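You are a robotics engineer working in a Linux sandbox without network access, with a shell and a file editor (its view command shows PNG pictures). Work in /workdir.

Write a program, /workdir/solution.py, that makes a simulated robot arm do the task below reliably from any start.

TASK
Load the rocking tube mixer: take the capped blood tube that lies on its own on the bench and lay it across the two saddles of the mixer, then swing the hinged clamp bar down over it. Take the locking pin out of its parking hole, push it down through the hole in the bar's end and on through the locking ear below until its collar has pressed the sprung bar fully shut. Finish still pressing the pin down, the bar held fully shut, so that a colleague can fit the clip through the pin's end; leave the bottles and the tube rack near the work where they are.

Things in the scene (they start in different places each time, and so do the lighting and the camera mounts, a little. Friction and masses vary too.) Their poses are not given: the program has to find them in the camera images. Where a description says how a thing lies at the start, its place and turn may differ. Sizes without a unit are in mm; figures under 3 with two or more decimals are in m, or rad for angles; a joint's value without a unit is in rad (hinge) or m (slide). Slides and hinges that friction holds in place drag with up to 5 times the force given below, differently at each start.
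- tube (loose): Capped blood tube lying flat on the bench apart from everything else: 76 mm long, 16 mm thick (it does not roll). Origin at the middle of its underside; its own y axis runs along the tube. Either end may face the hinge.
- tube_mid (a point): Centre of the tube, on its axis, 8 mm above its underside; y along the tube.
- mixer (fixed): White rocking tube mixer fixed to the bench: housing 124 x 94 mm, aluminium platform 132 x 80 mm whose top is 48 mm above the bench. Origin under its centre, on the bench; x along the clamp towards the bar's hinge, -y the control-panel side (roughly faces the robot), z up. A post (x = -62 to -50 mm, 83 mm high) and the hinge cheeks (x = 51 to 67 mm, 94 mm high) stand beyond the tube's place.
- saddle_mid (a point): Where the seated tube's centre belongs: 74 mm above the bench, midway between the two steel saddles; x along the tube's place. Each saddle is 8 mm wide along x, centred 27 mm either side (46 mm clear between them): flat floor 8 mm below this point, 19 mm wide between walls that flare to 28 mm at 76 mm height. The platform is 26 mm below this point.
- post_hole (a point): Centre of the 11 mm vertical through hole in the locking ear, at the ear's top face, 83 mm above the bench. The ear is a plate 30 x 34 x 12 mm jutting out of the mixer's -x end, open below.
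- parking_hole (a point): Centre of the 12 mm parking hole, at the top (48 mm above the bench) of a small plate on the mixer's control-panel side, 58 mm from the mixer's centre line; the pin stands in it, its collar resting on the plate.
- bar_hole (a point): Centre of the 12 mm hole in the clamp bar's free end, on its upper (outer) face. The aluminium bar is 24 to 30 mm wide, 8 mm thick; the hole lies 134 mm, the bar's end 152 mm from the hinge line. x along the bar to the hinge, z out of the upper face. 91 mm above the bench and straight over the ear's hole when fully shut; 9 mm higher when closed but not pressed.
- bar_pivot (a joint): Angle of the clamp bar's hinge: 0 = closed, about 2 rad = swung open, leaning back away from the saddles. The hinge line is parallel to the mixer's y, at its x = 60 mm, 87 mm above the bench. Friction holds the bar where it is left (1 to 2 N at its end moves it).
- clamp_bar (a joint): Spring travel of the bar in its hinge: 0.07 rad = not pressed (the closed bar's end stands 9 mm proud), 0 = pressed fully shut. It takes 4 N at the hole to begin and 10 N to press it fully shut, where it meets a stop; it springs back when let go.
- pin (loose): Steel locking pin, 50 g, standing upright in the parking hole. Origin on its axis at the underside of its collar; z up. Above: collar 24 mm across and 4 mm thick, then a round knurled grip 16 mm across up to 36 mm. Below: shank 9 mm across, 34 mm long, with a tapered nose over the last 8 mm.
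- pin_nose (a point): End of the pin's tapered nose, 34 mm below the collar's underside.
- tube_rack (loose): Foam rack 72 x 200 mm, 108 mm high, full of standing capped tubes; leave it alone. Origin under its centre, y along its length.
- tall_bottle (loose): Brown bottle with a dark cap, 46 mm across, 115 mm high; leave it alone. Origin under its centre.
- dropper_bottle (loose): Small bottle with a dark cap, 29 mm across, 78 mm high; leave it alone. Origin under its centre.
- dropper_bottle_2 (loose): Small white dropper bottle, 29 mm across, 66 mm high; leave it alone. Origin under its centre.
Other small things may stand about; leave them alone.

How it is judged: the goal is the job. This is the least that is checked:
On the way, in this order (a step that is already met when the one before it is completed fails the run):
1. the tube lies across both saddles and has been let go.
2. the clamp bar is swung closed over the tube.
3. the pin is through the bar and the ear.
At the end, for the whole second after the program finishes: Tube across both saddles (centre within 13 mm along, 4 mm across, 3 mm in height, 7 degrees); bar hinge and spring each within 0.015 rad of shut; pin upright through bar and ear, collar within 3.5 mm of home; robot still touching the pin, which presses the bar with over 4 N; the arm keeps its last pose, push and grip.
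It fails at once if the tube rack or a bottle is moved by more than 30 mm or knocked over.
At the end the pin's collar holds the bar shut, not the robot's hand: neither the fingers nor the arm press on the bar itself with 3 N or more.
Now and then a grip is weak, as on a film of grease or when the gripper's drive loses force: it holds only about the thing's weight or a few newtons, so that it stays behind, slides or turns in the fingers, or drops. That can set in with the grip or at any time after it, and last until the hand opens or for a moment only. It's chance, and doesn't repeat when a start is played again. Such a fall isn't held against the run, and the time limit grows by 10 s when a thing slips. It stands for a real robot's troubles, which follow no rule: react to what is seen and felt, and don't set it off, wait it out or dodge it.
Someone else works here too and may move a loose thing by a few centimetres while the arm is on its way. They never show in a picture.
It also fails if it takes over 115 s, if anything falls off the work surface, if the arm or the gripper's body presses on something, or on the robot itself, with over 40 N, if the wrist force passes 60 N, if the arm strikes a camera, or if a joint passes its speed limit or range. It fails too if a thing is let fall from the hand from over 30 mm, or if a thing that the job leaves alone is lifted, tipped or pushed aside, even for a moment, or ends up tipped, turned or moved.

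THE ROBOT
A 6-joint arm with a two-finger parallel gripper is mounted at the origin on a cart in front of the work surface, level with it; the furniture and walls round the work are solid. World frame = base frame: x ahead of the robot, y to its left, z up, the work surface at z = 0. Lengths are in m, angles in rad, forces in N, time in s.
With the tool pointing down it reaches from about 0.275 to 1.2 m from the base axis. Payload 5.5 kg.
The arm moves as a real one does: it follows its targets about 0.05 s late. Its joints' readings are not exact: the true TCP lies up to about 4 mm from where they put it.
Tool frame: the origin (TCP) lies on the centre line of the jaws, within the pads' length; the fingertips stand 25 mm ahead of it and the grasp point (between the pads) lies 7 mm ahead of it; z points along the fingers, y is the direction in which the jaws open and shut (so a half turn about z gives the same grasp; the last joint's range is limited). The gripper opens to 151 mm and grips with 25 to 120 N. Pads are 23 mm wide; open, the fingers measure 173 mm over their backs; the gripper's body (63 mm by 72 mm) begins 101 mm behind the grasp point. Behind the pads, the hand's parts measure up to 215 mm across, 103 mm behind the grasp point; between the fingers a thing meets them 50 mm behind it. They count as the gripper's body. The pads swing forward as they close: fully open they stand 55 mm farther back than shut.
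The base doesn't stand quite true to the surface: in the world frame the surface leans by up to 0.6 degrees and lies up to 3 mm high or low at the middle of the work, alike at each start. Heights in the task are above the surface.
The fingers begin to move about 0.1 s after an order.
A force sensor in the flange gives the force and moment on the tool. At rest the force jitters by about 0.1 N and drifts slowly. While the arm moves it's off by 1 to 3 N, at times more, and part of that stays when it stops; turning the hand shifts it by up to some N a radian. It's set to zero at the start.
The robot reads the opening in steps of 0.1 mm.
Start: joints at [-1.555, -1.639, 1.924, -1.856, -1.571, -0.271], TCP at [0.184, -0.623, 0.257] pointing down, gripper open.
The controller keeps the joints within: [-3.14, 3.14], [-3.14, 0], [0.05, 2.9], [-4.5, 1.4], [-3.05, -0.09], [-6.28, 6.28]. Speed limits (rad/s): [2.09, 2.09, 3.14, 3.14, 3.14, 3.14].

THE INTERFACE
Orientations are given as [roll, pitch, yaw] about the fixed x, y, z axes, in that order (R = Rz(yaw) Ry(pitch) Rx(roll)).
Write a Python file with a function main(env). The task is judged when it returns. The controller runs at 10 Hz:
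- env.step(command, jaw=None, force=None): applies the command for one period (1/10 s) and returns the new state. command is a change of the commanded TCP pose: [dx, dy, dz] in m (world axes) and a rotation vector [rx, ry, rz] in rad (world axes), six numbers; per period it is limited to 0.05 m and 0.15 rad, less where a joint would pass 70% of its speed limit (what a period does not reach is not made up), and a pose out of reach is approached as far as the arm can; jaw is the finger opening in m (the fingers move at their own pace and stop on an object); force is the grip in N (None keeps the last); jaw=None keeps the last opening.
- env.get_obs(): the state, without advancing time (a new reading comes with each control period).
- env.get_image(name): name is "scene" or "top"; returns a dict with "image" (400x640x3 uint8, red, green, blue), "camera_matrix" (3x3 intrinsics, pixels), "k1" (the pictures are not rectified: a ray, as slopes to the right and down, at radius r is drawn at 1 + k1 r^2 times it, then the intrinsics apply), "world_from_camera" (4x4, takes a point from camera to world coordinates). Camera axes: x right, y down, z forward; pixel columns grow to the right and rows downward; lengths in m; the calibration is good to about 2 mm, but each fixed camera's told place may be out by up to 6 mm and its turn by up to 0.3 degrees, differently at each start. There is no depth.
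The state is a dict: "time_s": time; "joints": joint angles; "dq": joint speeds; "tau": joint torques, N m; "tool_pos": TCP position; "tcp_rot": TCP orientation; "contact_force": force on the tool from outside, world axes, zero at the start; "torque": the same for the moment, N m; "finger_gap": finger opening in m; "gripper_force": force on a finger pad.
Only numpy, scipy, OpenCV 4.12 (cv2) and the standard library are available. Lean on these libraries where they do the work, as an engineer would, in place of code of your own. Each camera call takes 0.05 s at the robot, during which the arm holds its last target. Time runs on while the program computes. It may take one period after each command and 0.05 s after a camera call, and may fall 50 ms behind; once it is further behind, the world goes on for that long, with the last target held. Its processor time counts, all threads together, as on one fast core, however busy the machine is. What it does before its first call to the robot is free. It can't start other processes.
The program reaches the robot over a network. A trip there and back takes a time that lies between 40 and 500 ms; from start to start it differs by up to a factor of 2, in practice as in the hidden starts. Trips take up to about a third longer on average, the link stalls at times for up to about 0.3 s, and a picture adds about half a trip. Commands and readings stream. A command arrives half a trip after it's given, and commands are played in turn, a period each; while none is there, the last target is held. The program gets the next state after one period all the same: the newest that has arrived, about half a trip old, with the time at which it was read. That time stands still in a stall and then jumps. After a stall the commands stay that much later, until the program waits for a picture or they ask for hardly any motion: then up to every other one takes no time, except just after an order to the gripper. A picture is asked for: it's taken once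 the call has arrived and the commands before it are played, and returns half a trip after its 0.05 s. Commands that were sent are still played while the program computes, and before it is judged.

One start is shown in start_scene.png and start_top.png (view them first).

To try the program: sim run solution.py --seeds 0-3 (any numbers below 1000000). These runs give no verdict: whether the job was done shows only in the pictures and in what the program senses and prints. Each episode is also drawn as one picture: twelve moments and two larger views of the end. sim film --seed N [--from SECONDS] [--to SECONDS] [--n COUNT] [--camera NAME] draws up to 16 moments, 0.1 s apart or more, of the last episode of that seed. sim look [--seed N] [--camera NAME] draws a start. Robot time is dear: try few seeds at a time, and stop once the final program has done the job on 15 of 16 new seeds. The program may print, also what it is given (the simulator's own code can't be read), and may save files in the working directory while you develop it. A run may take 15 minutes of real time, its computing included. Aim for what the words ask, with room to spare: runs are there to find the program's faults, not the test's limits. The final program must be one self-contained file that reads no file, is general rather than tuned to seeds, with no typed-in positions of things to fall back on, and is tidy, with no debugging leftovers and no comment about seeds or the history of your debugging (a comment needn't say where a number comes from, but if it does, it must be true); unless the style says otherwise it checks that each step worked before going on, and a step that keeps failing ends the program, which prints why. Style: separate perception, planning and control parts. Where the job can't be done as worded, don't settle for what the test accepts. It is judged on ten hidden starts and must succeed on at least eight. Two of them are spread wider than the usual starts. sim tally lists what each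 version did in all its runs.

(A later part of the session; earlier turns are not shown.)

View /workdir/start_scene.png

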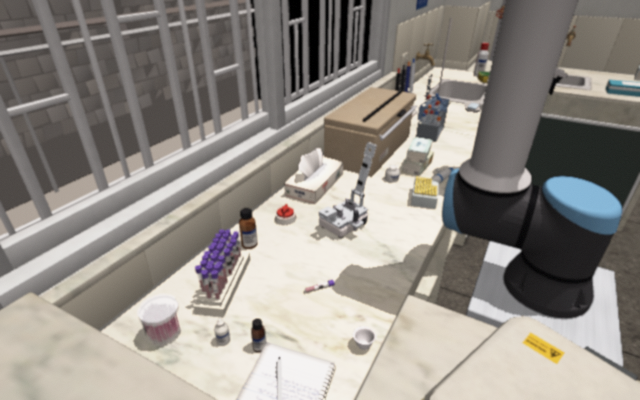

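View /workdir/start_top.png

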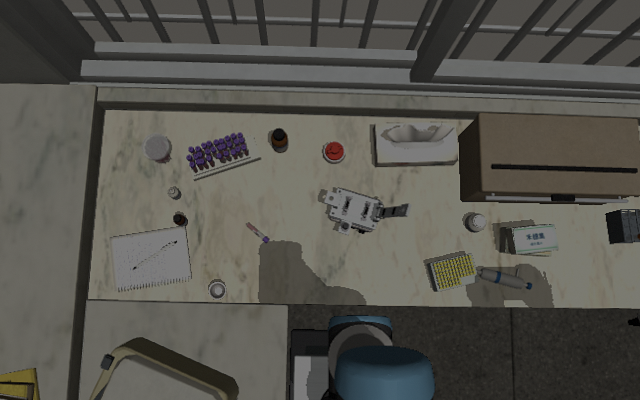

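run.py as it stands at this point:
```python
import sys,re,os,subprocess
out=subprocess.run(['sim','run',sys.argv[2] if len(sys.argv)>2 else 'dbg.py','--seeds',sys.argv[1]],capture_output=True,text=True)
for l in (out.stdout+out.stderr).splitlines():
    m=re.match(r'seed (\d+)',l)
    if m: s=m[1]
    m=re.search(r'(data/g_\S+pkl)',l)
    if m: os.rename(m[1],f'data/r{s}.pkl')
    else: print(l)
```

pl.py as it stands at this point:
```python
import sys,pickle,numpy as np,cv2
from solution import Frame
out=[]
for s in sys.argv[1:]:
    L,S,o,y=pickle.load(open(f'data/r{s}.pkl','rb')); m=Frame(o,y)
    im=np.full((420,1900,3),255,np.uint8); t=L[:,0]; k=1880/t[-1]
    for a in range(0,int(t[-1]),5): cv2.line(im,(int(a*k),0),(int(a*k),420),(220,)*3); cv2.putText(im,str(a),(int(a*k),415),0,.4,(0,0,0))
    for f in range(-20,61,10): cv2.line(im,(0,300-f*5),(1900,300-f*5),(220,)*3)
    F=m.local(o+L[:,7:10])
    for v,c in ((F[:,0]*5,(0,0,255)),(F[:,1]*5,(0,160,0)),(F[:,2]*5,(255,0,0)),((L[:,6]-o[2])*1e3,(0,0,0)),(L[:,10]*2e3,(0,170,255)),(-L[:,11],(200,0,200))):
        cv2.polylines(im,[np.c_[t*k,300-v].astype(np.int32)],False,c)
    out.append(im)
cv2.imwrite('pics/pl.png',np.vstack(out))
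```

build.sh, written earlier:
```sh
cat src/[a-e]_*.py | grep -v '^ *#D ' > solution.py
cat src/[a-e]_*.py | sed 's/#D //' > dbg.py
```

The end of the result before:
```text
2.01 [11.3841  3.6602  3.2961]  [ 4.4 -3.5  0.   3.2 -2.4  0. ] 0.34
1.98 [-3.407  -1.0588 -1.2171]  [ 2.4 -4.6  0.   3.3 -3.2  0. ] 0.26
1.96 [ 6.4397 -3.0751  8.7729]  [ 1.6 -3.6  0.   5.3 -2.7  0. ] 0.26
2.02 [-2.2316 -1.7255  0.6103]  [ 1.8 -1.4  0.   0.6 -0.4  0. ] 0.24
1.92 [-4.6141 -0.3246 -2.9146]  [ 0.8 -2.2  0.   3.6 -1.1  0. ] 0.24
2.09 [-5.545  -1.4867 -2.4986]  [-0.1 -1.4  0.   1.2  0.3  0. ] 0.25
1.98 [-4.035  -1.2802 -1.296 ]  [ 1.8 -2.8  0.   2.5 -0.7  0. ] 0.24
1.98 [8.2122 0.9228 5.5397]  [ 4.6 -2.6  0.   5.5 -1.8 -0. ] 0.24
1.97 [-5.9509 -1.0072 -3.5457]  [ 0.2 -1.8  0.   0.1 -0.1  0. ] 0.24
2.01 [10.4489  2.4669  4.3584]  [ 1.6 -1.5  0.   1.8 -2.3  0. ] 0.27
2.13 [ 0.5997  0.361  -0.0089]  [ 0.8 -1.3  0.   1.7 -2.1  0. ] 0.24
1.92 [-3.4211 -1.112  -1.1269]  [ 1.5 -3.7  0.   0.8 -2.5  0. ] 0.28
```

```bash
cd /workdir; sh build.sh; python3 run.py 11-14 | grep -v "tube fit\|levels"; python3 pl.py 11 12 13 14
```

View /workdir/pics/pl.png

```bash
cd /workdir; sed -n '/-- planning/,$p' solution.py; awk 'length>100' solution.py
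```

```text
seed 11: ran (74.92 s, 0.21 s of it while the program computed)
  peaks (forces smoothed over 0.04 s; joint_speed as a share of its limit): {'wrist_N': 29.37, 'joint_speed': 0.46}
  printed:
    mixer [ 0.51   0.045 -1.922] 1.0551382303237915 [0.166 0.122 0.143 0.176] 0.5529611
    corr [ 7.599 -0.055  4.155] guess [1.711 0.556 0.563] bar 1.9200000000000004
     20.8 s  mixer located
    seated? [-260.681 -219.341  -66.   ] [0.836 0.549 0.   ]
      hover [1.183 1.882] [1.22  1.785]
      bench [-0.     0.    -0.264]
      grip 30.4333 0.012091 40.49590051174164
      in hand 0.5170151781123935 1.2509045511795527 True
     40.0 s  landed [0.    0.    0.057]
    seated? [ 0.309 -0.652  1.333] [ 1.   -0.01  0.  ]
     42.3 s  tube lies in the saddles, +0.3 mm along, -0.7 across
    bar True -0.8512337981620016 [-47.424   1.466  90.149]
     53.3 s  bar closed
      grip 58.125 0.014872999999999999 17.20818042755127
     58.1 s  the grip on the pin is weak or on its collar
      grip 60.225 0.012412 59.992318384511236
     71.9 s  thread True [-73.756   0.139  91.787]
      pin True 0.7873170287283626 [-73.756   0.139  96.487] 0.012412
     71.9 s  pin pressed home with 18 N, +0.8 mm from the expected height
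    end [-1.159 -1.122 17.482] 0.012412
seed 12: ran (60.76 s, 0.18 s of it while the program computed)
  peaks (forces smoothed over 0.04 s; joint_speed as a share of its limit): {'wrist_N': 23.6, 'joint_speed': 0.45}
  printed:
    mixer [ 0.515  0.015 -1.818] 1.2562460899353027 [0.159 0.217 0.148 0.17 ] 0.72725713
    corr [ 0.085 -4.627  4.002] guess [-1.149 -1.65   1.443] bar 1.9200000000000004
     17.1 s  mixer located
    seated? [-289.843  -19.73   -66.   ] [-0.33  -0.944  0.   ]
      hover [0.836 0.815] [0.625 1.26 ]
      bench [0.    0.    1.381]
      grip 24.8333 0.011984 41.23587727546692
      in hand 0.30110327201833975 35.12664548441398 True
     32.8 s  landed [ 0.    -0.    -0.092]
    seated? [-0.551 -1.255  2.912] [-1.    0.01  0.  ]
     34.9 s  tube lies in the saddles, -0.6 mm along, -1.3 across
    bar True -0.9738696555389031 [-47.381   1.411  90.026]
     44.2 s  bar closed
      grip 48.3833 0.012519 59.946165761035104
     58.0 s  thread True [-73.761   0.306  91.659]
      pin True 0.6588496201638538 [-73.761   0.306  95.359] 0.012519
     58.0 s  pin pressed home with 21 N, +0.7 mm from the expected height
    end [-5.563 -1.866 18.588] 0.012519
seed 13: ran (70.03 s, 0.17 s of it while the program computed)
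  peaks (forces smoothed over 0.04 s; joint_speed as a share of its limit): {'wrist_N': 29.67, 'joint_speed': 0.41}; upsets: ['tube was moved 32 mm at 18.4 s']
  printed:
    mixer [ 0.555 -0.107 -1.412] 1.2227016687393188 [0.156 0.136 0.216 0.093] 0.66613317
    corr [-5.836 -2.288  3.628] guess [-3.616 -2.143  0.31 ] bar 2.0800000000000005
     16.9 s  mixer located
    seated? [-435.44   -54.355  -66.   ] [-0.963  0.271  0.   ]
      hover [0.445 1.639] [13.252 11.621]
     19.5 s  the tube is not seen where it lay
    seated? [-411.555  -76.131  -66.   ] [-0.957  0.291  0.   ]
      hover [0.597 1.963] [0.366 1.537]
      bench [ 0.     0.    -0.202]
      grip 32.9917 0.011984 40.842615365982056
      in hand 0.6185541843974747 2.901762563634742 True
     41.4 s  landed [0.   0.   0.36]
    seated? [-1.251 -2.259  6.787] [-0.999  0.034  0.   ]
     43.5 s  tube lies in the saddles, -1.3 mm along, -2.3 across
    bar True -0.8130745811939788 [-46.747   1.284  90.187]
     52.6 s  bar closed
      grip 56.8417 0.012519 60.08871063175434
     67.2 s  thread True [-73.377   0.709  91.437]
      pin True 0.43723302720256874 [-73.377   0.709  95.137] 0.012519
     67.2 s  pin pressed home with 22 N, +0.4 mm from the expected height
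    end [-2.578 -1.416 19.188] 0.012519
seed 14: ran (67.68 s, 0.17 s of it while the program computed)
  peaks (forces smoothed over 0.04 s; joint_speed as a share of its limit): {'wrist_N': 31.61, 'joint_speed': 0.59}
  printed:
    mixer [ 0.568  0.073 -1.222] 1.3154338598251343 [0.269 0.089 0.284 0.332] 0.74133617
    corr [ 0.369 -7.942  4.419] guess [ 0.479 -0.153  0.6  ] bar 2.0800000000000005
     19.7 s  mixer located
    seated? [-267.159   37.961  -66.   ] [-0.843  0.537  0.   ]
      hover [1.515 1.373] [ 1.014 59.7  ]
      bench [0.   0.   0.58]
      grip 28.275 0.011984 40.85526466369629
      in hand 0.3704054634944028 10.722822243771807 True
     36.9 s  landed [0.    0.    0.495]
    seated? [-0.904 -1.897  5.376] [-1.    -0.009  0.   ]
     39.2 s  tube lies in the saddles, -0.9 mm along, -1.9 across
    bar True -0.7657944409384665 [-46.728   1.381  90.234]
     48.9 s  bar closed
      grip 53.425 0.012626 59.92926037977554
     64.7 s  thread True [-73.587   0.716  91.444]
      pin True 0.44416031963391556 [-73.587   0.716  95.144] 0.012519
     64.7 s  pin pressed home with 21 N, +0.4 mm from the expected height
    end [-4.011 -0.779 19.201] 0.012519
seed 11 drawn, picture: /workdir/pics/film_29_11.png
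seed 12 drawn, picture: /workdir/pics/film_29_12.png
seed 13 drawn, picture: /workdir/pics/film_29_13.png
seed 14 drawn, picture: /workdir/pics/film_29_14.png
4 run
```

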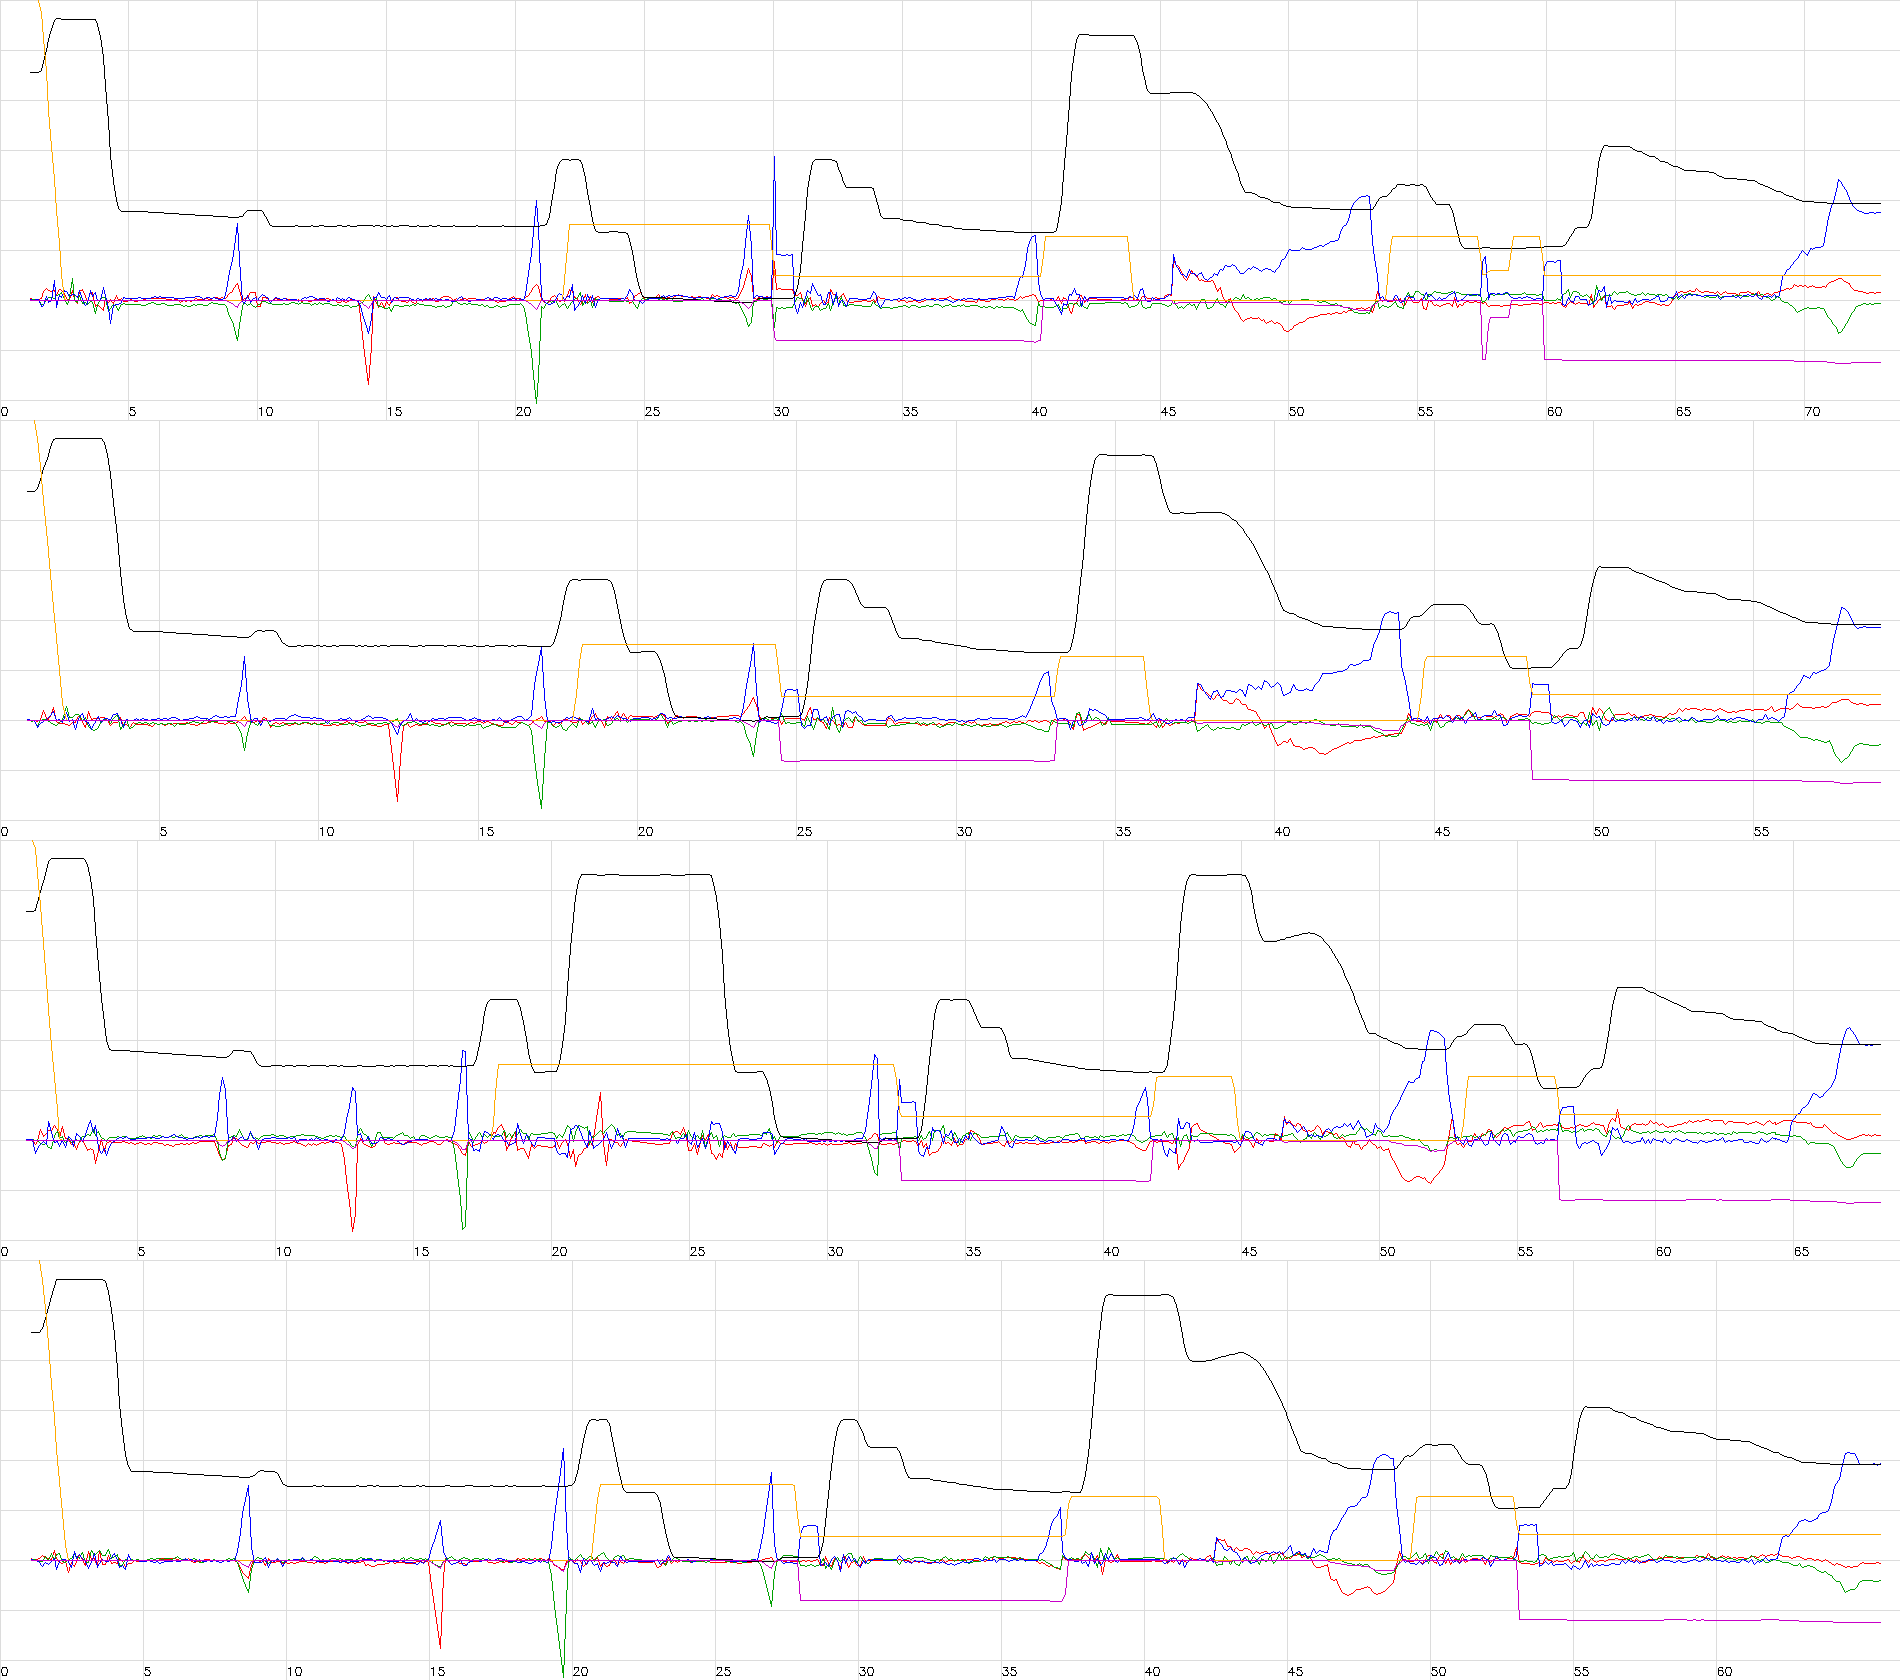

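```text
# --------------------------------------------------------------------------------- planning
# Places are those of the "tip": the point between the fingertips when the jaws are shut.

OVER_BAR = 265 * MM        # tip height that clears the upright bar
OVER_BOTTLES = 140 * MM    # tip height that clears the bottles, the rack and the shut mixer
WIDE_OPENING = 38 * MM
TIGHT_OPENING = 22 * MM
PIN_OPENING = 32 * MM
WIDEST_GOOD_GRIP = 17 * MM  # wider means a thing held askew, or the pin held by its collar
TIP_OVER_BENCH = 1.5 * MM                 # with a lying thing in the jaws
TIP_OVER_PIN = PIN_COLLAR - 0.3 * MM      # with the upright pin in the jaws
PIN_PICK_LEAN = np.radians(48)            # about half the turn that stands a fallen pin up


def pad_retreat(gap):
    """How far the fingertips stand behind their shut place at this opening."""
    return FINGER_LINK - np.sqrt(FINGER_LINK ** 2 - (gap / 2) ** 2)


def at_level(point, z):
    return np.r_[point[:2], z]


def heading(axis):
    return np.arctan2(axis[1], axis[0])


def pointing_down(yaw, near=None):
    """Tool down, jaws across `yaw`; of the two such turns, the one nearer the yaw `near`."""
    if near is not None:
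        yaw = near + (yaw - near + np.pi / 2) % np.pi - np.pi / 2
    return Rotation.from_euler("xyz", [np.pi, 0, yaw])


def route(start, goal, height):
    """Waypoints that rise to `height`, cross, and come down on the goal."""
    return [at_level(start, max(height, start[2])), at_level(goal, max(height, goal[2])), goal]


def lookout(mixer, camera):
    """A place beyond the bar where the arm hides neither mixer nor tube from the top camera."""
    place = mixer.world([150 * MM, 0, OVER_BAR])
    place[1] = min(place[1], (mixer.origin[1] + camera[1]) / 2 - 150 * MM)
    return place


def bar_sweep(mixer, open_angle):
    """Waypoints that take the shut fingers down behind the open bar and push it nearly shut."""
    radius = 120 * MM
    lead = np.array([FINGER_HALF_WIDTH, 0, 0])
    behind = on_bar(open_angle + 0.06, BAR_LENGTH, BAR_HALF_THICKNESS) + lead + [8 * MM, 0, 0]
    low = min(behind[2] - 14 * MM, HINGE[2] + radius)
    arc = [on_bar(angle, radius, BAR_HALF_THICKNESS) + lead
           for angle in np.linspace(np.pi / 2, 0.13, 24)]
    return mixer.world([at_level(behind, OVER_BAR), at_level(behind, low), *arc])


def hole_search():
    """Mixer-frame offsets at which to try the pin, across the bar first: it tilts that way."""
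    return np.array([(0, 0, 0), (0, 5, 0), (0, -5, 0), (4, 0, 0), (-4, 0, 0),
                     (0, 10, 0), (0, -10, 0)]) * MM


def highest_under_fingers(blocks, mixer, place, yaw, opening):
    """The level of the highest block under the open fingers, or that of the bench."""
    reach = (opening / 2 + FINGER_THICKNESS) / MM + 4
    outline = Frame(place, yaw).world(grid(range(-16, 17, 4), np.linspace(-reach, reach, 15), (0,)))
    x, y, _ = mixer.local(outline).T[:, :, None]
    x_from, x_to, y_from, y_to, tops = blocks.T
    return mixer.origin[2] + (tops * ((x_from < x) & (x < x_to) & (y_from < y) & (y < y_to))).max()


def regrip_place(room, mixer):
    """A frame on bare bench with room for the pin, and for the hand to lean towards its x.

    The hand leans sideways as seen from the base, which the wrist does most easily.
    """
    around = range(-240, 241, 10)
    places = mixer.origin + grid(around, around, (0,))
    places = places[(places[:, 0] > 0.36) & (places[:, 0] < mixer.origin[0] + 0.05)]
    along = np.arange(-50, 151, 10)
    needed = np.interp(along, [-50, 0, 150], [20, 40, 45]) * MM
    options = []
    for yaw in (-np.pi / 2, np.pi / 2):
        spare = (room(Frame(places[:, None], yaw).world(grid(along, (0,), (0,)))) - needed).min(1)
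        merit = np.minimum(spare, 20 * MM) - 0.03 * np.linalg.norm(places - mixer.origin, axis=1)
        options.append((merit.max(), Frame(places[merit.argmax()], yaw)))
    merit, place = max(options, key=lambda option: option[0])
    if merit < -25 * MM:
        raise StepFailed("there is no room on the bench to stand the fallen pin up")
    return place


def leaning_grip(place, upright_turn):
    """The tool's turn that leans it back over the grip of a pin lying along the place's x."""
    return Rotation.from_rotvec(place.turn([0, PIN_PICK_LEAN, 0])) * upright_turn


def standing_turn(place, mixer):
    """The turn that stands that pin upright and leaves the hand leaning along the bar."""
    to_bar = (mixer.yaw - place.yaw + np.pi / 2) % np.pi - np.pi / 2
    raising = place.turn([0, -np.pi / 2 - LYING_PIN_SLOPE, 0])
    return Rotation.from_rotvec(to_bar * UP) * Rotation.from_rotvec(raising)


# ---------------------------------------------------------------------------------- control

PERIOD = 0.1
STIFFNESS_DOWN = 18 / MM
STIFFNESS_SIDEWAYS = 9 / MM
# Readings come late, so near a contact the target may lead the last reading by only this much.
LEAD_DOWN = 0.75 * MM
LEAD_SIDEWAYS = 2.0 * MM
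LEAD_PRESSING = 1.1 * MM
TOUCH_FORCE = 3.5
PRESS_FORCE = 20.0
TUBE_GRIP_FORCE = 40.0
PIN_GRIP_FORCE = 60.0


class Slipped(Exception):
    """The jaws have shut on nothing: what they were to hold is gone."""


class Arm:
    """Moves the tip smoothly, feels for contacts, and watches what the jaws hold."""

    def __init__(self, env):
        self.env = env
        self.state = env.get_obs()
        self.fresh = True
        self.holding = False
        self.grip_force = self.grip_gap = 0.0
        self.target, self.turn = self.tip, self.measured_turn

    @property
    def measured_turn(self):
        return Rotation.from_euler("xyz", self.state["tcp_rot"])

    @property
    def tip(self):
        return self.state["tool_pos"] + self.measured_turn.apply(FINGERTIP * UP)

    @property
    def force(self):
        return self.state["contact_force"]

    @property
    def gap(self):
        return self.state["finger_gap"]

    @property
    def firm(self):
        """Whether the pads press as ordered and the thing has not slid towards their ends."""
        return (self.state["gripper_force"] > self.grip_force / 2
                and abs(self.gap - self.grip_gap) < 0.8 * MM)

    def step(self, target=None, turn=None, jaw=None, grip=None):
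        target = self.target if target is None else np.array(target)
        turn = self.turn if turn is None else turn
        shift = target - self.target + FINGERTIP * (self.turn.apply(UP) - turn.apply(UP))
        state = self.env.step(np.r_[shift, (turn * self.turn.inv()).as_rotvec()],
                              jaw=jaw, force=grip)
        self.fresh = state["time_s"] > self.state["time_s"]
        self.state, self.target, self.turn = state, target, turn
        if self.holding and self.gap < 6 * MM:
            self.holding = False
            raise Slipped

    def settle(self):
        """Wait until the readings show the arm at its target."""
        for _ in range(20):
            if (np.linalg.norm(self.tip - self.target) < 0.4 * MM
                    and (self.measured_turn * self.turn.inv()).magnitude() < 0.003):
                return True
            self.step()
        return False

    def resting_force(self):
        self.settle()
        first = self.force
        self.step()
        return (first + self.force) / 2

    def move(self, waypoints, turn=None, speed=0.4, acceleration=1.0):
        """Follow the waypoints with slightly rounded corners, turning on the longest level leg."""
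        points = np.vstack([self.target, waypoints])
        legs = np.diff(points, axis=0)
        turn = self.turn if turn is None else turn
        turns = Slerp([0, 1], Rotation.concatenate([self.turn, turn]))
        turning_leg = np.linalg.norm(legs * [1, 1, 0.01], axis=1).argmax()
        lengths = np.linalg.norm(legs, axis=1) + 1e-9
        speed = min(speed, np.sqrt(acceleration * lengths.sum()))
        times = lengths / speed
        times[turning_leg] = max(times[turning_leg], (turn * self.turn.inv()).magnitude() / 1.1)
        knots = np.c_[points, np.arange(len(points)) > turning_leg]
        window = int(np.ceil(speed / acceleration / PERIOD)) + 1
        clock = np.arange(-window, times.sum() / PERIOD + window + 1) * PERIOD
        path = np.stack([np.interp(clock, np.r_[0, times.cumsum()], k) for k in knots.T], 1)
        path = np.lib.stride_tricks.sliding_window_view(path, window, axis=0).mean(2)
        for sample in path[2:-1]:
            self.step(sample[:3], turns(np.clip(sample[3], 0, 1)))

    def go(self, waypoints, turn=None, **pace):
        """Move through free space and see that the arm arrives."""
        self.move(waypoints, turn, **pace)
        goal, turn = self.target, self.turn
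        if self.settle():
            return
        self.target, self.turn = self.tip, self.measured_turn
        if np.linalg.norm(self.force) < 12:
            self.move([goal], turn, speed=0.1)
            if self.settle():
                return
        raise StepFailed("the arm did not arrive where it was sent")

    def touch(self, direction, distance, lead, force=TOUCH_FORCE, zero=None):
        """Feel ahead for a contact and rest there; returns the tip's place, or None."""
        zero = self.resting_force() if zero is None else zero
        start, sent = self.target, 0.0
        for _ in range(int(12 * distance / lead) + 20):
            if (zero - self.force) @ direction > force:
                contact = self.tip
                self.step(start + direction * ((contact - start) @ direction))
                return contact
            reached = (self.tip - start) @ direction
            if reached > distance - 0.3 * MM:
                break
            sent = min(sent + lead / 2.8, reached + lead, distance)
            self.step(start + direction * sent)
        return None

    def press(self, stops, floor, zero):
        """Go down, giving way sideways, until the push holds at PRESS_FORCE; True if it does.

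        The descent slows near the tip heights in `stops` and once a push is felt.
        """
        steady = 0
        for _ in range(250):
            force, z = self.force - zero, self.tip[2]
            if z < floor:
                break
            target = self.target.copy()
            if self.fresh:
                sideways = force[:2] - np.clip(force[:2], -2.5, 2.5)
                target[:2] += np.clip(0.15 * sideways / STIFFNESS_SIDEWAYS, -0.3 * MM, 0.3 * MM)
                steady = steady + 1 if abs(force[2] - PRESS_FORCE) < 3.5 else 0
                if steady >= 5:
                    return True
            if force[2] > PRESS_FORCE - 5:
                target[2] -= self.fresh * 0.2 * (PRESS_FORCE - force[2]) / STIFFNESS_DOWN
            else:
                room = min([z - stop for stop in stops if z > stop - 1.5 * MM], default=0)
                lead = LEAD_PRESSING if force[2] > 7 else np.clip(room, LEAD_PRESSING, 5 * MM)
                lowest = z - lead - max(force[2], 0) / STIFFNESS_DOWN
                target[2] -= np.clip(target[2] - lowest, 0, lead / 2.8)
            self.step(target)
        return False

    def open(self, gap, wait=True):
        self.holding = False
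        self.step(jaw=gap)
        for _ in range(20 if wait else 0):
            if abs(self.gap - gap) < 1.5 * MM:
                break
            self.step()

    def grip(self, force):
        """Shut the jaws on a thing; True if they hold it squarely and firmly."""
        before, gaps = self.gap, []
        self.step(jaw=0.0, grip=force)
        for _ in range(25):
            self.step()
            if self.fresh:
                gaps.append(self.gap)
            if self.gap < before - 2 * MM and len(gaps) >= 3 and np.ptp(gaps[-3:]) < 0.25 * MM:
                break
        self.holding, self.grip_force, self.grip_gap = True, force, self.gap
        self.step()
        return self.gap < WIDEST_GOOD_GRIP and self.firm


# ---------------------------------------------------------------------------------- the job

TRIES = 5


class Job:
    def __init__(self, env):
        self.env = env
        self.arm = Arm(env)
        self.shifts = {"top": np.zeros(3), "scene": np.zeros(3)}
        self.mixer = self.bar_angle = self.lookout = self.first_views = None

    def say(self, text):
        print(f"{self.arm.state['time_s']:5.1f} s  {text}")

    def view(self, name):
        return View(self.env.get_image(name), self.shifts[name])

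    def height(self, over_bench):
        return self.mixer.origin[2] + over_bench

    def look(self, further=False):
        """Take the arm out of the way and return both views."""
        place = self.lookout - [0, further * 200 * MM, 0]
        self.arm.go(route(self.arm.target, place, self.height(OVER_BAR)),
                    pointing_down(self.mixer.yaw))
        return self.view("top"), self.view("scene")

    def locate_mixer(self):
        """Find the mixer by eye, then by touch, and correct the cameras by the difference."""
        top, side = self.view("top"), self.view("scene")
        seen = find_mixer(top)
        self.bar_angle = find_bar_angle(top, seen)
        side_shift = align_side_view(side, seen, self.bar_angle)
        self.mixer = self.feel_ear(Frame(seen.origin - 0.5 * at_level(side_shift, 0), seen.yaw))
        correction = self.mixer.origin - seen.origin
        self.shifts = {"top": correction, "scene": correction + side_shift}
        top.centre += self.shifts["top"]
        side.centre += self.shifts["scene"]
        self.lookout = lookout(self.mixer, top.centre)
        self.first_views = top, side
        self.say("mixer located")

    def feel_ear(self, guess):
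        """The mixer's frame from touches on the top, the end and the side of its locking ear."""
        arm, mixer = self.arm, Frame(guess.origin.copy(), guess.yaw)
        margin = 14 * MM

        def feel(spot, direction, distance, lead):
            direction = mixer.turn(direction)
            contact = arm.touch(direction, distance, lead)
            if contact is None:
                raise StepFailed("the locking ear is not where the cameras show it")
            mixer.origin += direction * ((contact - mixer.world(spot)) @ direction)

        arm.open(0.0, wait=False)
        top_spot = POST_HOLE + [4 * MM, 0, 0]
        arm.go(route(arm.target, mixer.world(top_spot + 10 * MM * UP), OVER_BAR + 20 * MM),
               pointing_down(mixer.yaw))
        feel(top_spot, -UP, 22 * MM, LEAD_DOWN)
        level = POST_HOLE[2] - 9 * MM
        end_spot = np.array([EAR_END_X - FINGER_HALF_WIDTH, 0, level])
        off_end = end_spot - [margin, 0, 0]
        arm.move([arm.target + 6 * MM * UP])
        arm.move([at_level(mixer.world(off_end), arm.target[2])])
        arm.go([mixer.world(off_end)])
        feel(end_spot, [1, 0, 0], 2 * margin, LEAD_SIDEWAYS)
        side_spot = np.array([POST_HOLE[0], -EAR_HALF_WIDTH - FINGER_THICKNESS, level])
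        off_side = side_spot - [0, margin, 0]
        back = end_spot[0] - 6 * MM
        arm.go(mixer.world([[back, 0, level], [back, off_side[1], level], off_side]), speed=0.1)
        feel(side_spot, [0, 1, 0], 2 * margin, LEAD_SIDEWAYS)
        arm.move([mixer.world(side_spot - [0, 5 * MM, 0])])
        return mixer

    def hover(self, middle, axis):
        """Bring the open jaws over a lying thing, low but leaving it in the side camera's sight."""
        arm = self.arm
        arm.move([at_level(arm.target, max(arm.target[2], self.height(OVER_BOTTLES)))])
        arm.open(WIDE_OPENING, wait=False)
        above = middle + 60 * MM * UP
        if over_mixer(self.mixer, middle):
            above[2] = max(above[2], self.height(110 * MM))
        arm.go(route(arm.target, above, arm.target[2]),
               pointing_down(heading(axis), near=self.mixer.yaw))

    def grip_lying(self, underside, axis, force, extra_block):
        """From the hover, feel down for what the thing lies on and grip it just above that."""
        arm = self.arm
        blocks = np.vstack([MIXER_BLOCKS, extra_block])
        for opening in (WIDE_OPENING, TIGHT_OPENING):
            obstacle = highest_under_fingers(blocks, self.mixer, underside, heading(axis), opening)
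            if obstacle < underside[2] + 5 * MM:
                break
        arm.open(opening)
        retreat = pad_retreat(opening)
        near = underside[2] + 5 * MM - retreat
        arm.go([at_level(underside, max(near, obstacle + 3 * MM - retreat))], speed=0.15)
        zero = arm.resting_force()
        if arm.touch(-UP, arm.target[2] - near, 2 * LEAD_DOWN, zero=zero) is None:
            if arm.touch(-UP, 10 * MM, LEAD_DOWN, zero=zero) is None:
                arm.move([underside - (retreat + 3 * MM) * UP])
        arm.go([arm.target + (retreat + TIP_OVER_BENCH) * UP])
        for _ in range(2):
            if arm.grip(force):
                return True
            self.say("the grip is weak or askew")
            arm.open(opening)
        return False

    def set_down(self, rest, doubt):
        """Lower what is held until it lands, at most `doubt` above the tip place `rest`; let go."""
        arm = self.arm
        arm.go([rest + doubt * UP], speed=0.2)
        zero = arm.resting_force()
        arm.touch(-UP, doubt - 3 * MM, 2.5 * LEAD_DOWN, zero=zero)
        arm.touch(-UP, arm.target[2] - rest[2] + 10 * MM, LEAD_DOWN, force=7, zero=zero)
        arm.open(PIN_OPENING)

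    def load_tube(self):
        (top, side), last_seen = self.first_views, None
        for tries_left in range(TRIES, -1, -1):
            tube = find_tube(top, side, self.mixer)
            if tube is not None and is_seated(tube, self.mixer):
                along, across, _ = self.mixer.local(tube.origin) / MM
                self.say(f"tube lies in the saddles, {along:+.1f} mm along, {across:+.1f} across")
                return
            if not tries_left:
                raise StepFailed("the tube could not be laid in the saddles")
            try:
                if tube is None:
                    self.say("no tube in sight")
                elif self.pick_tube(tube, side, last_seen):
                    self.place_tube(tube)
            except Slipped:
                self.say("the tube has slipped from the jaws")
                self.arm.open(TIGHT_OPENING)
            (top, side), last_seen = self.look(further=tube is None), tube

    def pick_tube(self, tube, side, last_seen):
        """Grip the tube's middle; False if it has moved meanwhile or is gripped badly."""
        self.hover(tube.origin, tube.axis)
        if last_seen is None or np.linalg.norm(tube.origin - last_seen.origin) > 3 * MM:
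            before, now = tube_miss(side, tube), tube_miss(self.view("scene"), tube)
            mark = 0 if before[0] < 4 else 1
            if before[mark] >= 4 or now[mark] > before[mark] + 1.2:
                self.say("the tube is not seen where it lay")
                return False
        return self.grip_lying(tube.origin - TUBE_RADIUS * UP, tube.axis, TUBE_GRIP_FORCE,
                               PARKED_PIN_BLOCK)

    def place_tube(self, picked):
        """Lay the held tube in the saddles, or back where it lay if it has turned in the jaws."""
        arm, mixer = self.arm, self.mixer
        source, source_turn = arm.target, arm.turn
        tip_to_mid = (TUBE_RADIUS - TIP_OVER_BENCH) * UP
        seat = mixer.world(SADDLE_MID) - tip_to_mid
        standoff, carry = 45 * MM, self.height(OVER_BOTTLES)
        arm.go(route(source, seat + standoff * UP, carry), pointing_down(mixer.yaw), speed=0.3)
        held = Lying(arm.target + tip_to_mid, (arm.turn * source_turn.inv()).apply(picked.axis))
        cap_miss, end_miss = tube_miss(self.view("scene"), held)
        if min(cap_miss, end_miss) < 4.5:
            self.set_down(seat, (14 if arm.firm else 24) * MM)
        elif cap_miss > 25:  # hidden by the fingers: feel all the way down
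            self.set_down(seat, standoff)
        else:
            self.say("the tube has shifted in the jaws")
            arm.go(route(arm.target, source + standoff * UP, carry), source_turn, speed=0.3)
            self.set_down(source, standoff)

    def close_bar(self):
        arm, mixer = self.arm, self.mixer
        shut = self.height(PIN_HOME[2])
        for _ in range(2):
            sweep = bar_sweep(mixer, self.bar_angle)
            arm.open(0.0, wait=False)
            arm.move(sweep[:1])
            arm.go(sweep[1:2], speed=0.15)
            zero = arm.resting_force()
            arm.move(sweep[2:], speed=0.08)
            pressed = arm.press([shut], shut - 4 * MM, zero)
            proud = arm.tip[2] - shut
            arm.move([arm.target + 15 * MM * UP], speed=0.05)
            if pressed and abs(proud) < 2.5 * MM:
                self.say("bar closed")
                return
            self.bar_angle = find_bar_angle(self.look()[0], mixer)
        raise StepFailed("the bar does not close")

    def fit_pin(self):
        """Bring the pin through bar and ear from wherever it is, and end pressing it home."""
        arm, mixer = self.arm, self.mixer
        parked, home = mixer.world(PARKING_HOLE), mixer.world(PIN_HOME)
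        in_bar = home + BAR_PROUD * UP
        pin = parked
        for _ in range(TRIES):
            try:
                pin = self.find_pin([parked, in_bar]) if pin is None else pin
                if isinstance(pin, Lying):
                    pin = in_bar if self.stand_pin_in_bar(pin) else None
                    continue
                hold, zero = self.grip_upright_pin(pin)
                seat = (home + hold)[2]
                if pin is in_bar:
                    pressed = arm.press([seat], seat - 6 * MM, zero)
                elif self.draw_pin():
                    pressed = self.thread_pin(hold, arm.turn, -6 * MM)
                else:
                    continue
                proud = arm.tip[2] - seat
                if pressed and abs(proud) < 2.5 * MM:
                    self.say(f"pin pressed home with {arm.force[2]:.0f} N, "
                             f"{proud / MM:+.1f} mm from the expected height")
                    return
                self.say("the pin does not stop at its home depth; gripping it afresh")
                arm.go([arm.target + BAR_PROUD * UP], speed=0.03)
            except Slipped:
                self.say("the pin has slipped from the jaws")
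            arm.open(PIN_OPENING)
            pin = None
        raise StepFailed("the pin does not go home")

    def find_pin(self, holes):
        """The one of `holes` in which the pin stands, or its pose where it lies."""
        for further in (False, True):
            views = self.look(further)
            for collar in holes:
                if pin_stands_at(collar, *views):
                    return collar
            pin = find_lying_pin(views, self.first_views, self.mixer)
            if pin is not None:
                return pin
        raise StepFailed("the dropped pin is nowhere to be seen")

    def grip_upright_pin(self, collar):
        """Grip just above the collar; returns the tip's offset from it and the force at rest."""
        arm = self.arm
        arm.open(PIN_OPENING, wait=False)
        arm.go(route(arm.target, collar + 48 * MM * UP, self.height(115 * MM)),
               pointing_down(self.mixer.yaw + np.pi / 2), speed=0.25)
        for rise in np.array([0, 1, 2, 3]) * MM:
            hold = (TIP_OVER_PIN + rise) * UP
            arm.open(PIN_OPENING)
            arm.go([collar + hold], speed=0.12)
            zero = arm.resting_force()
            if arm.grip(PIN_GRIP_FORCE):
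                return hold, zero
            self.say("the grip on the pin is weak or on its collar")
        raise StepFailed("the jaws get no firm hold of the pin's grip")

    def draw_pin(self):
        """Lift the pin half out of the parking hole; put it back if it is not held firmly."""
        arm = self.arm
        rest, lift = arm.target, 20 * MM
        arm.go([rest + lift * UP], speed=0.04)
        if arm.firm:
            return True
        self.say("the hold on the pin has weakened")
        self.set_down(rest, lift)
        return False

    def thread_pin(self, hold, turn, depth):
        """Carry the pin to the bar's hole and lower it until pressed, or to `depth` above home."""
        arm, mixer = self.arm, self.mixer
        clearance = 15 * MM
        for offset in hole_search():
            seat = mixer.world(PIN_HOME + offset) + hold
            above = seat + (PIN_SHANK + BAR_PROUD + clearance) * UP
            arm.go(route(arm.target, above, above[2]), turn, speed=0.2)
            stops = seat[2] + np.array([PIN_SHANK, PIN_SHANK - 2 * BAR_HALF_THICKNESS, 0])
            pressed = arm.press(stops, seat[2] + depth, arm.resting_force())
            if arm.tip[2] < seat[2] + 22 * MM:
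                return pressed
            self.say("the pin's nose missed the hole")
            clearance = 6 * MM
        raise StepFailed("the pin does not find the hole in the bar")

    def stand_pin_in_bar(self, pin):
        """Lay the fallen pin on bare bench, grip it aslant, turn it upright, put it in the bar."""
        arm, mixer = self.arm, self.mixer
        place = regrip_place(bench_room(self.first_views[0], mixer), mixer)
        middle = pin.origin + (PIN_GRIP_MID + 2 * MM) * pin.axis
        self.hover(middle, pin.axis)
        if not self.grip_lying(middle - LYING_GRIP_HEIGHT * UP, pin.axis, PIN_GRIP_FORCE,
                               CLOSED_BAR_BLOCK):
            return False
        rest = place.origin + TIP_OVER_BENCH * UP
        arm.move(route(arm.target, rest + 30 * MM * UP, self.height(OVER_BOTTLES)),
                 Rotation.from_rotvec((place.yaw - heading(pin.axis)) * UP) * arm.turn, speed=0.3)
        self.set_down(rest, 7 * MM)

        axis = lying_pin_axis(place.yaw)
        origin = place.origin + LYING_GRIP_HEIGHT * UP - (PIN_GRIP_MID + 2 * MM) * axis
        turn = leaning_grip(place, arm.turn)
        corner_drop = FINGER_HALF_WIDTH * np.sin(PIN_PICK_LEAN)
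        arm.move([place.world([-5 * MM, 0, corner_drop + 5 * MM])])
        arm.go([arm.target], turn)
        if arm.touch(-UP, 14 * MM, LEAD_DOWN) is None:
            raise StepFailed("the bench is not felt beside the fallen pin")
        arm.go([arm.target + (TIP_OVER_BENCH + pad_retreat(PIN_OPENING)) * UP])
        if not arm.grip(PIN_GRIP_FORCE):
            arm.open(PIN_OPENING)
            return False

        standing = standing_turn(place, mixer)
        hold = standing.apply(arm.target - origin)
        arm.move([at_level(arm.target, self.height(175 * MM))], speed=0.3)
        self.thread_pin(hold, standing * turn, BAR_PROUD + 3 * MM)
        arm.open(WIDE_OPENING)
        arm.move([arm.target + 50 * MM * UP], speed=0.15)
        self.say("pin stood up in the bar")
        return True


def main(env):
    cv2.setNumThreads(1)
    job = Job(env)
    try:
        job.locate_mixer()
        job.load_tube()
        job.close_bar()
        job.fit_pin()
    except StepFailed as reason:
        job.say(f"stopped: {reason}")
```

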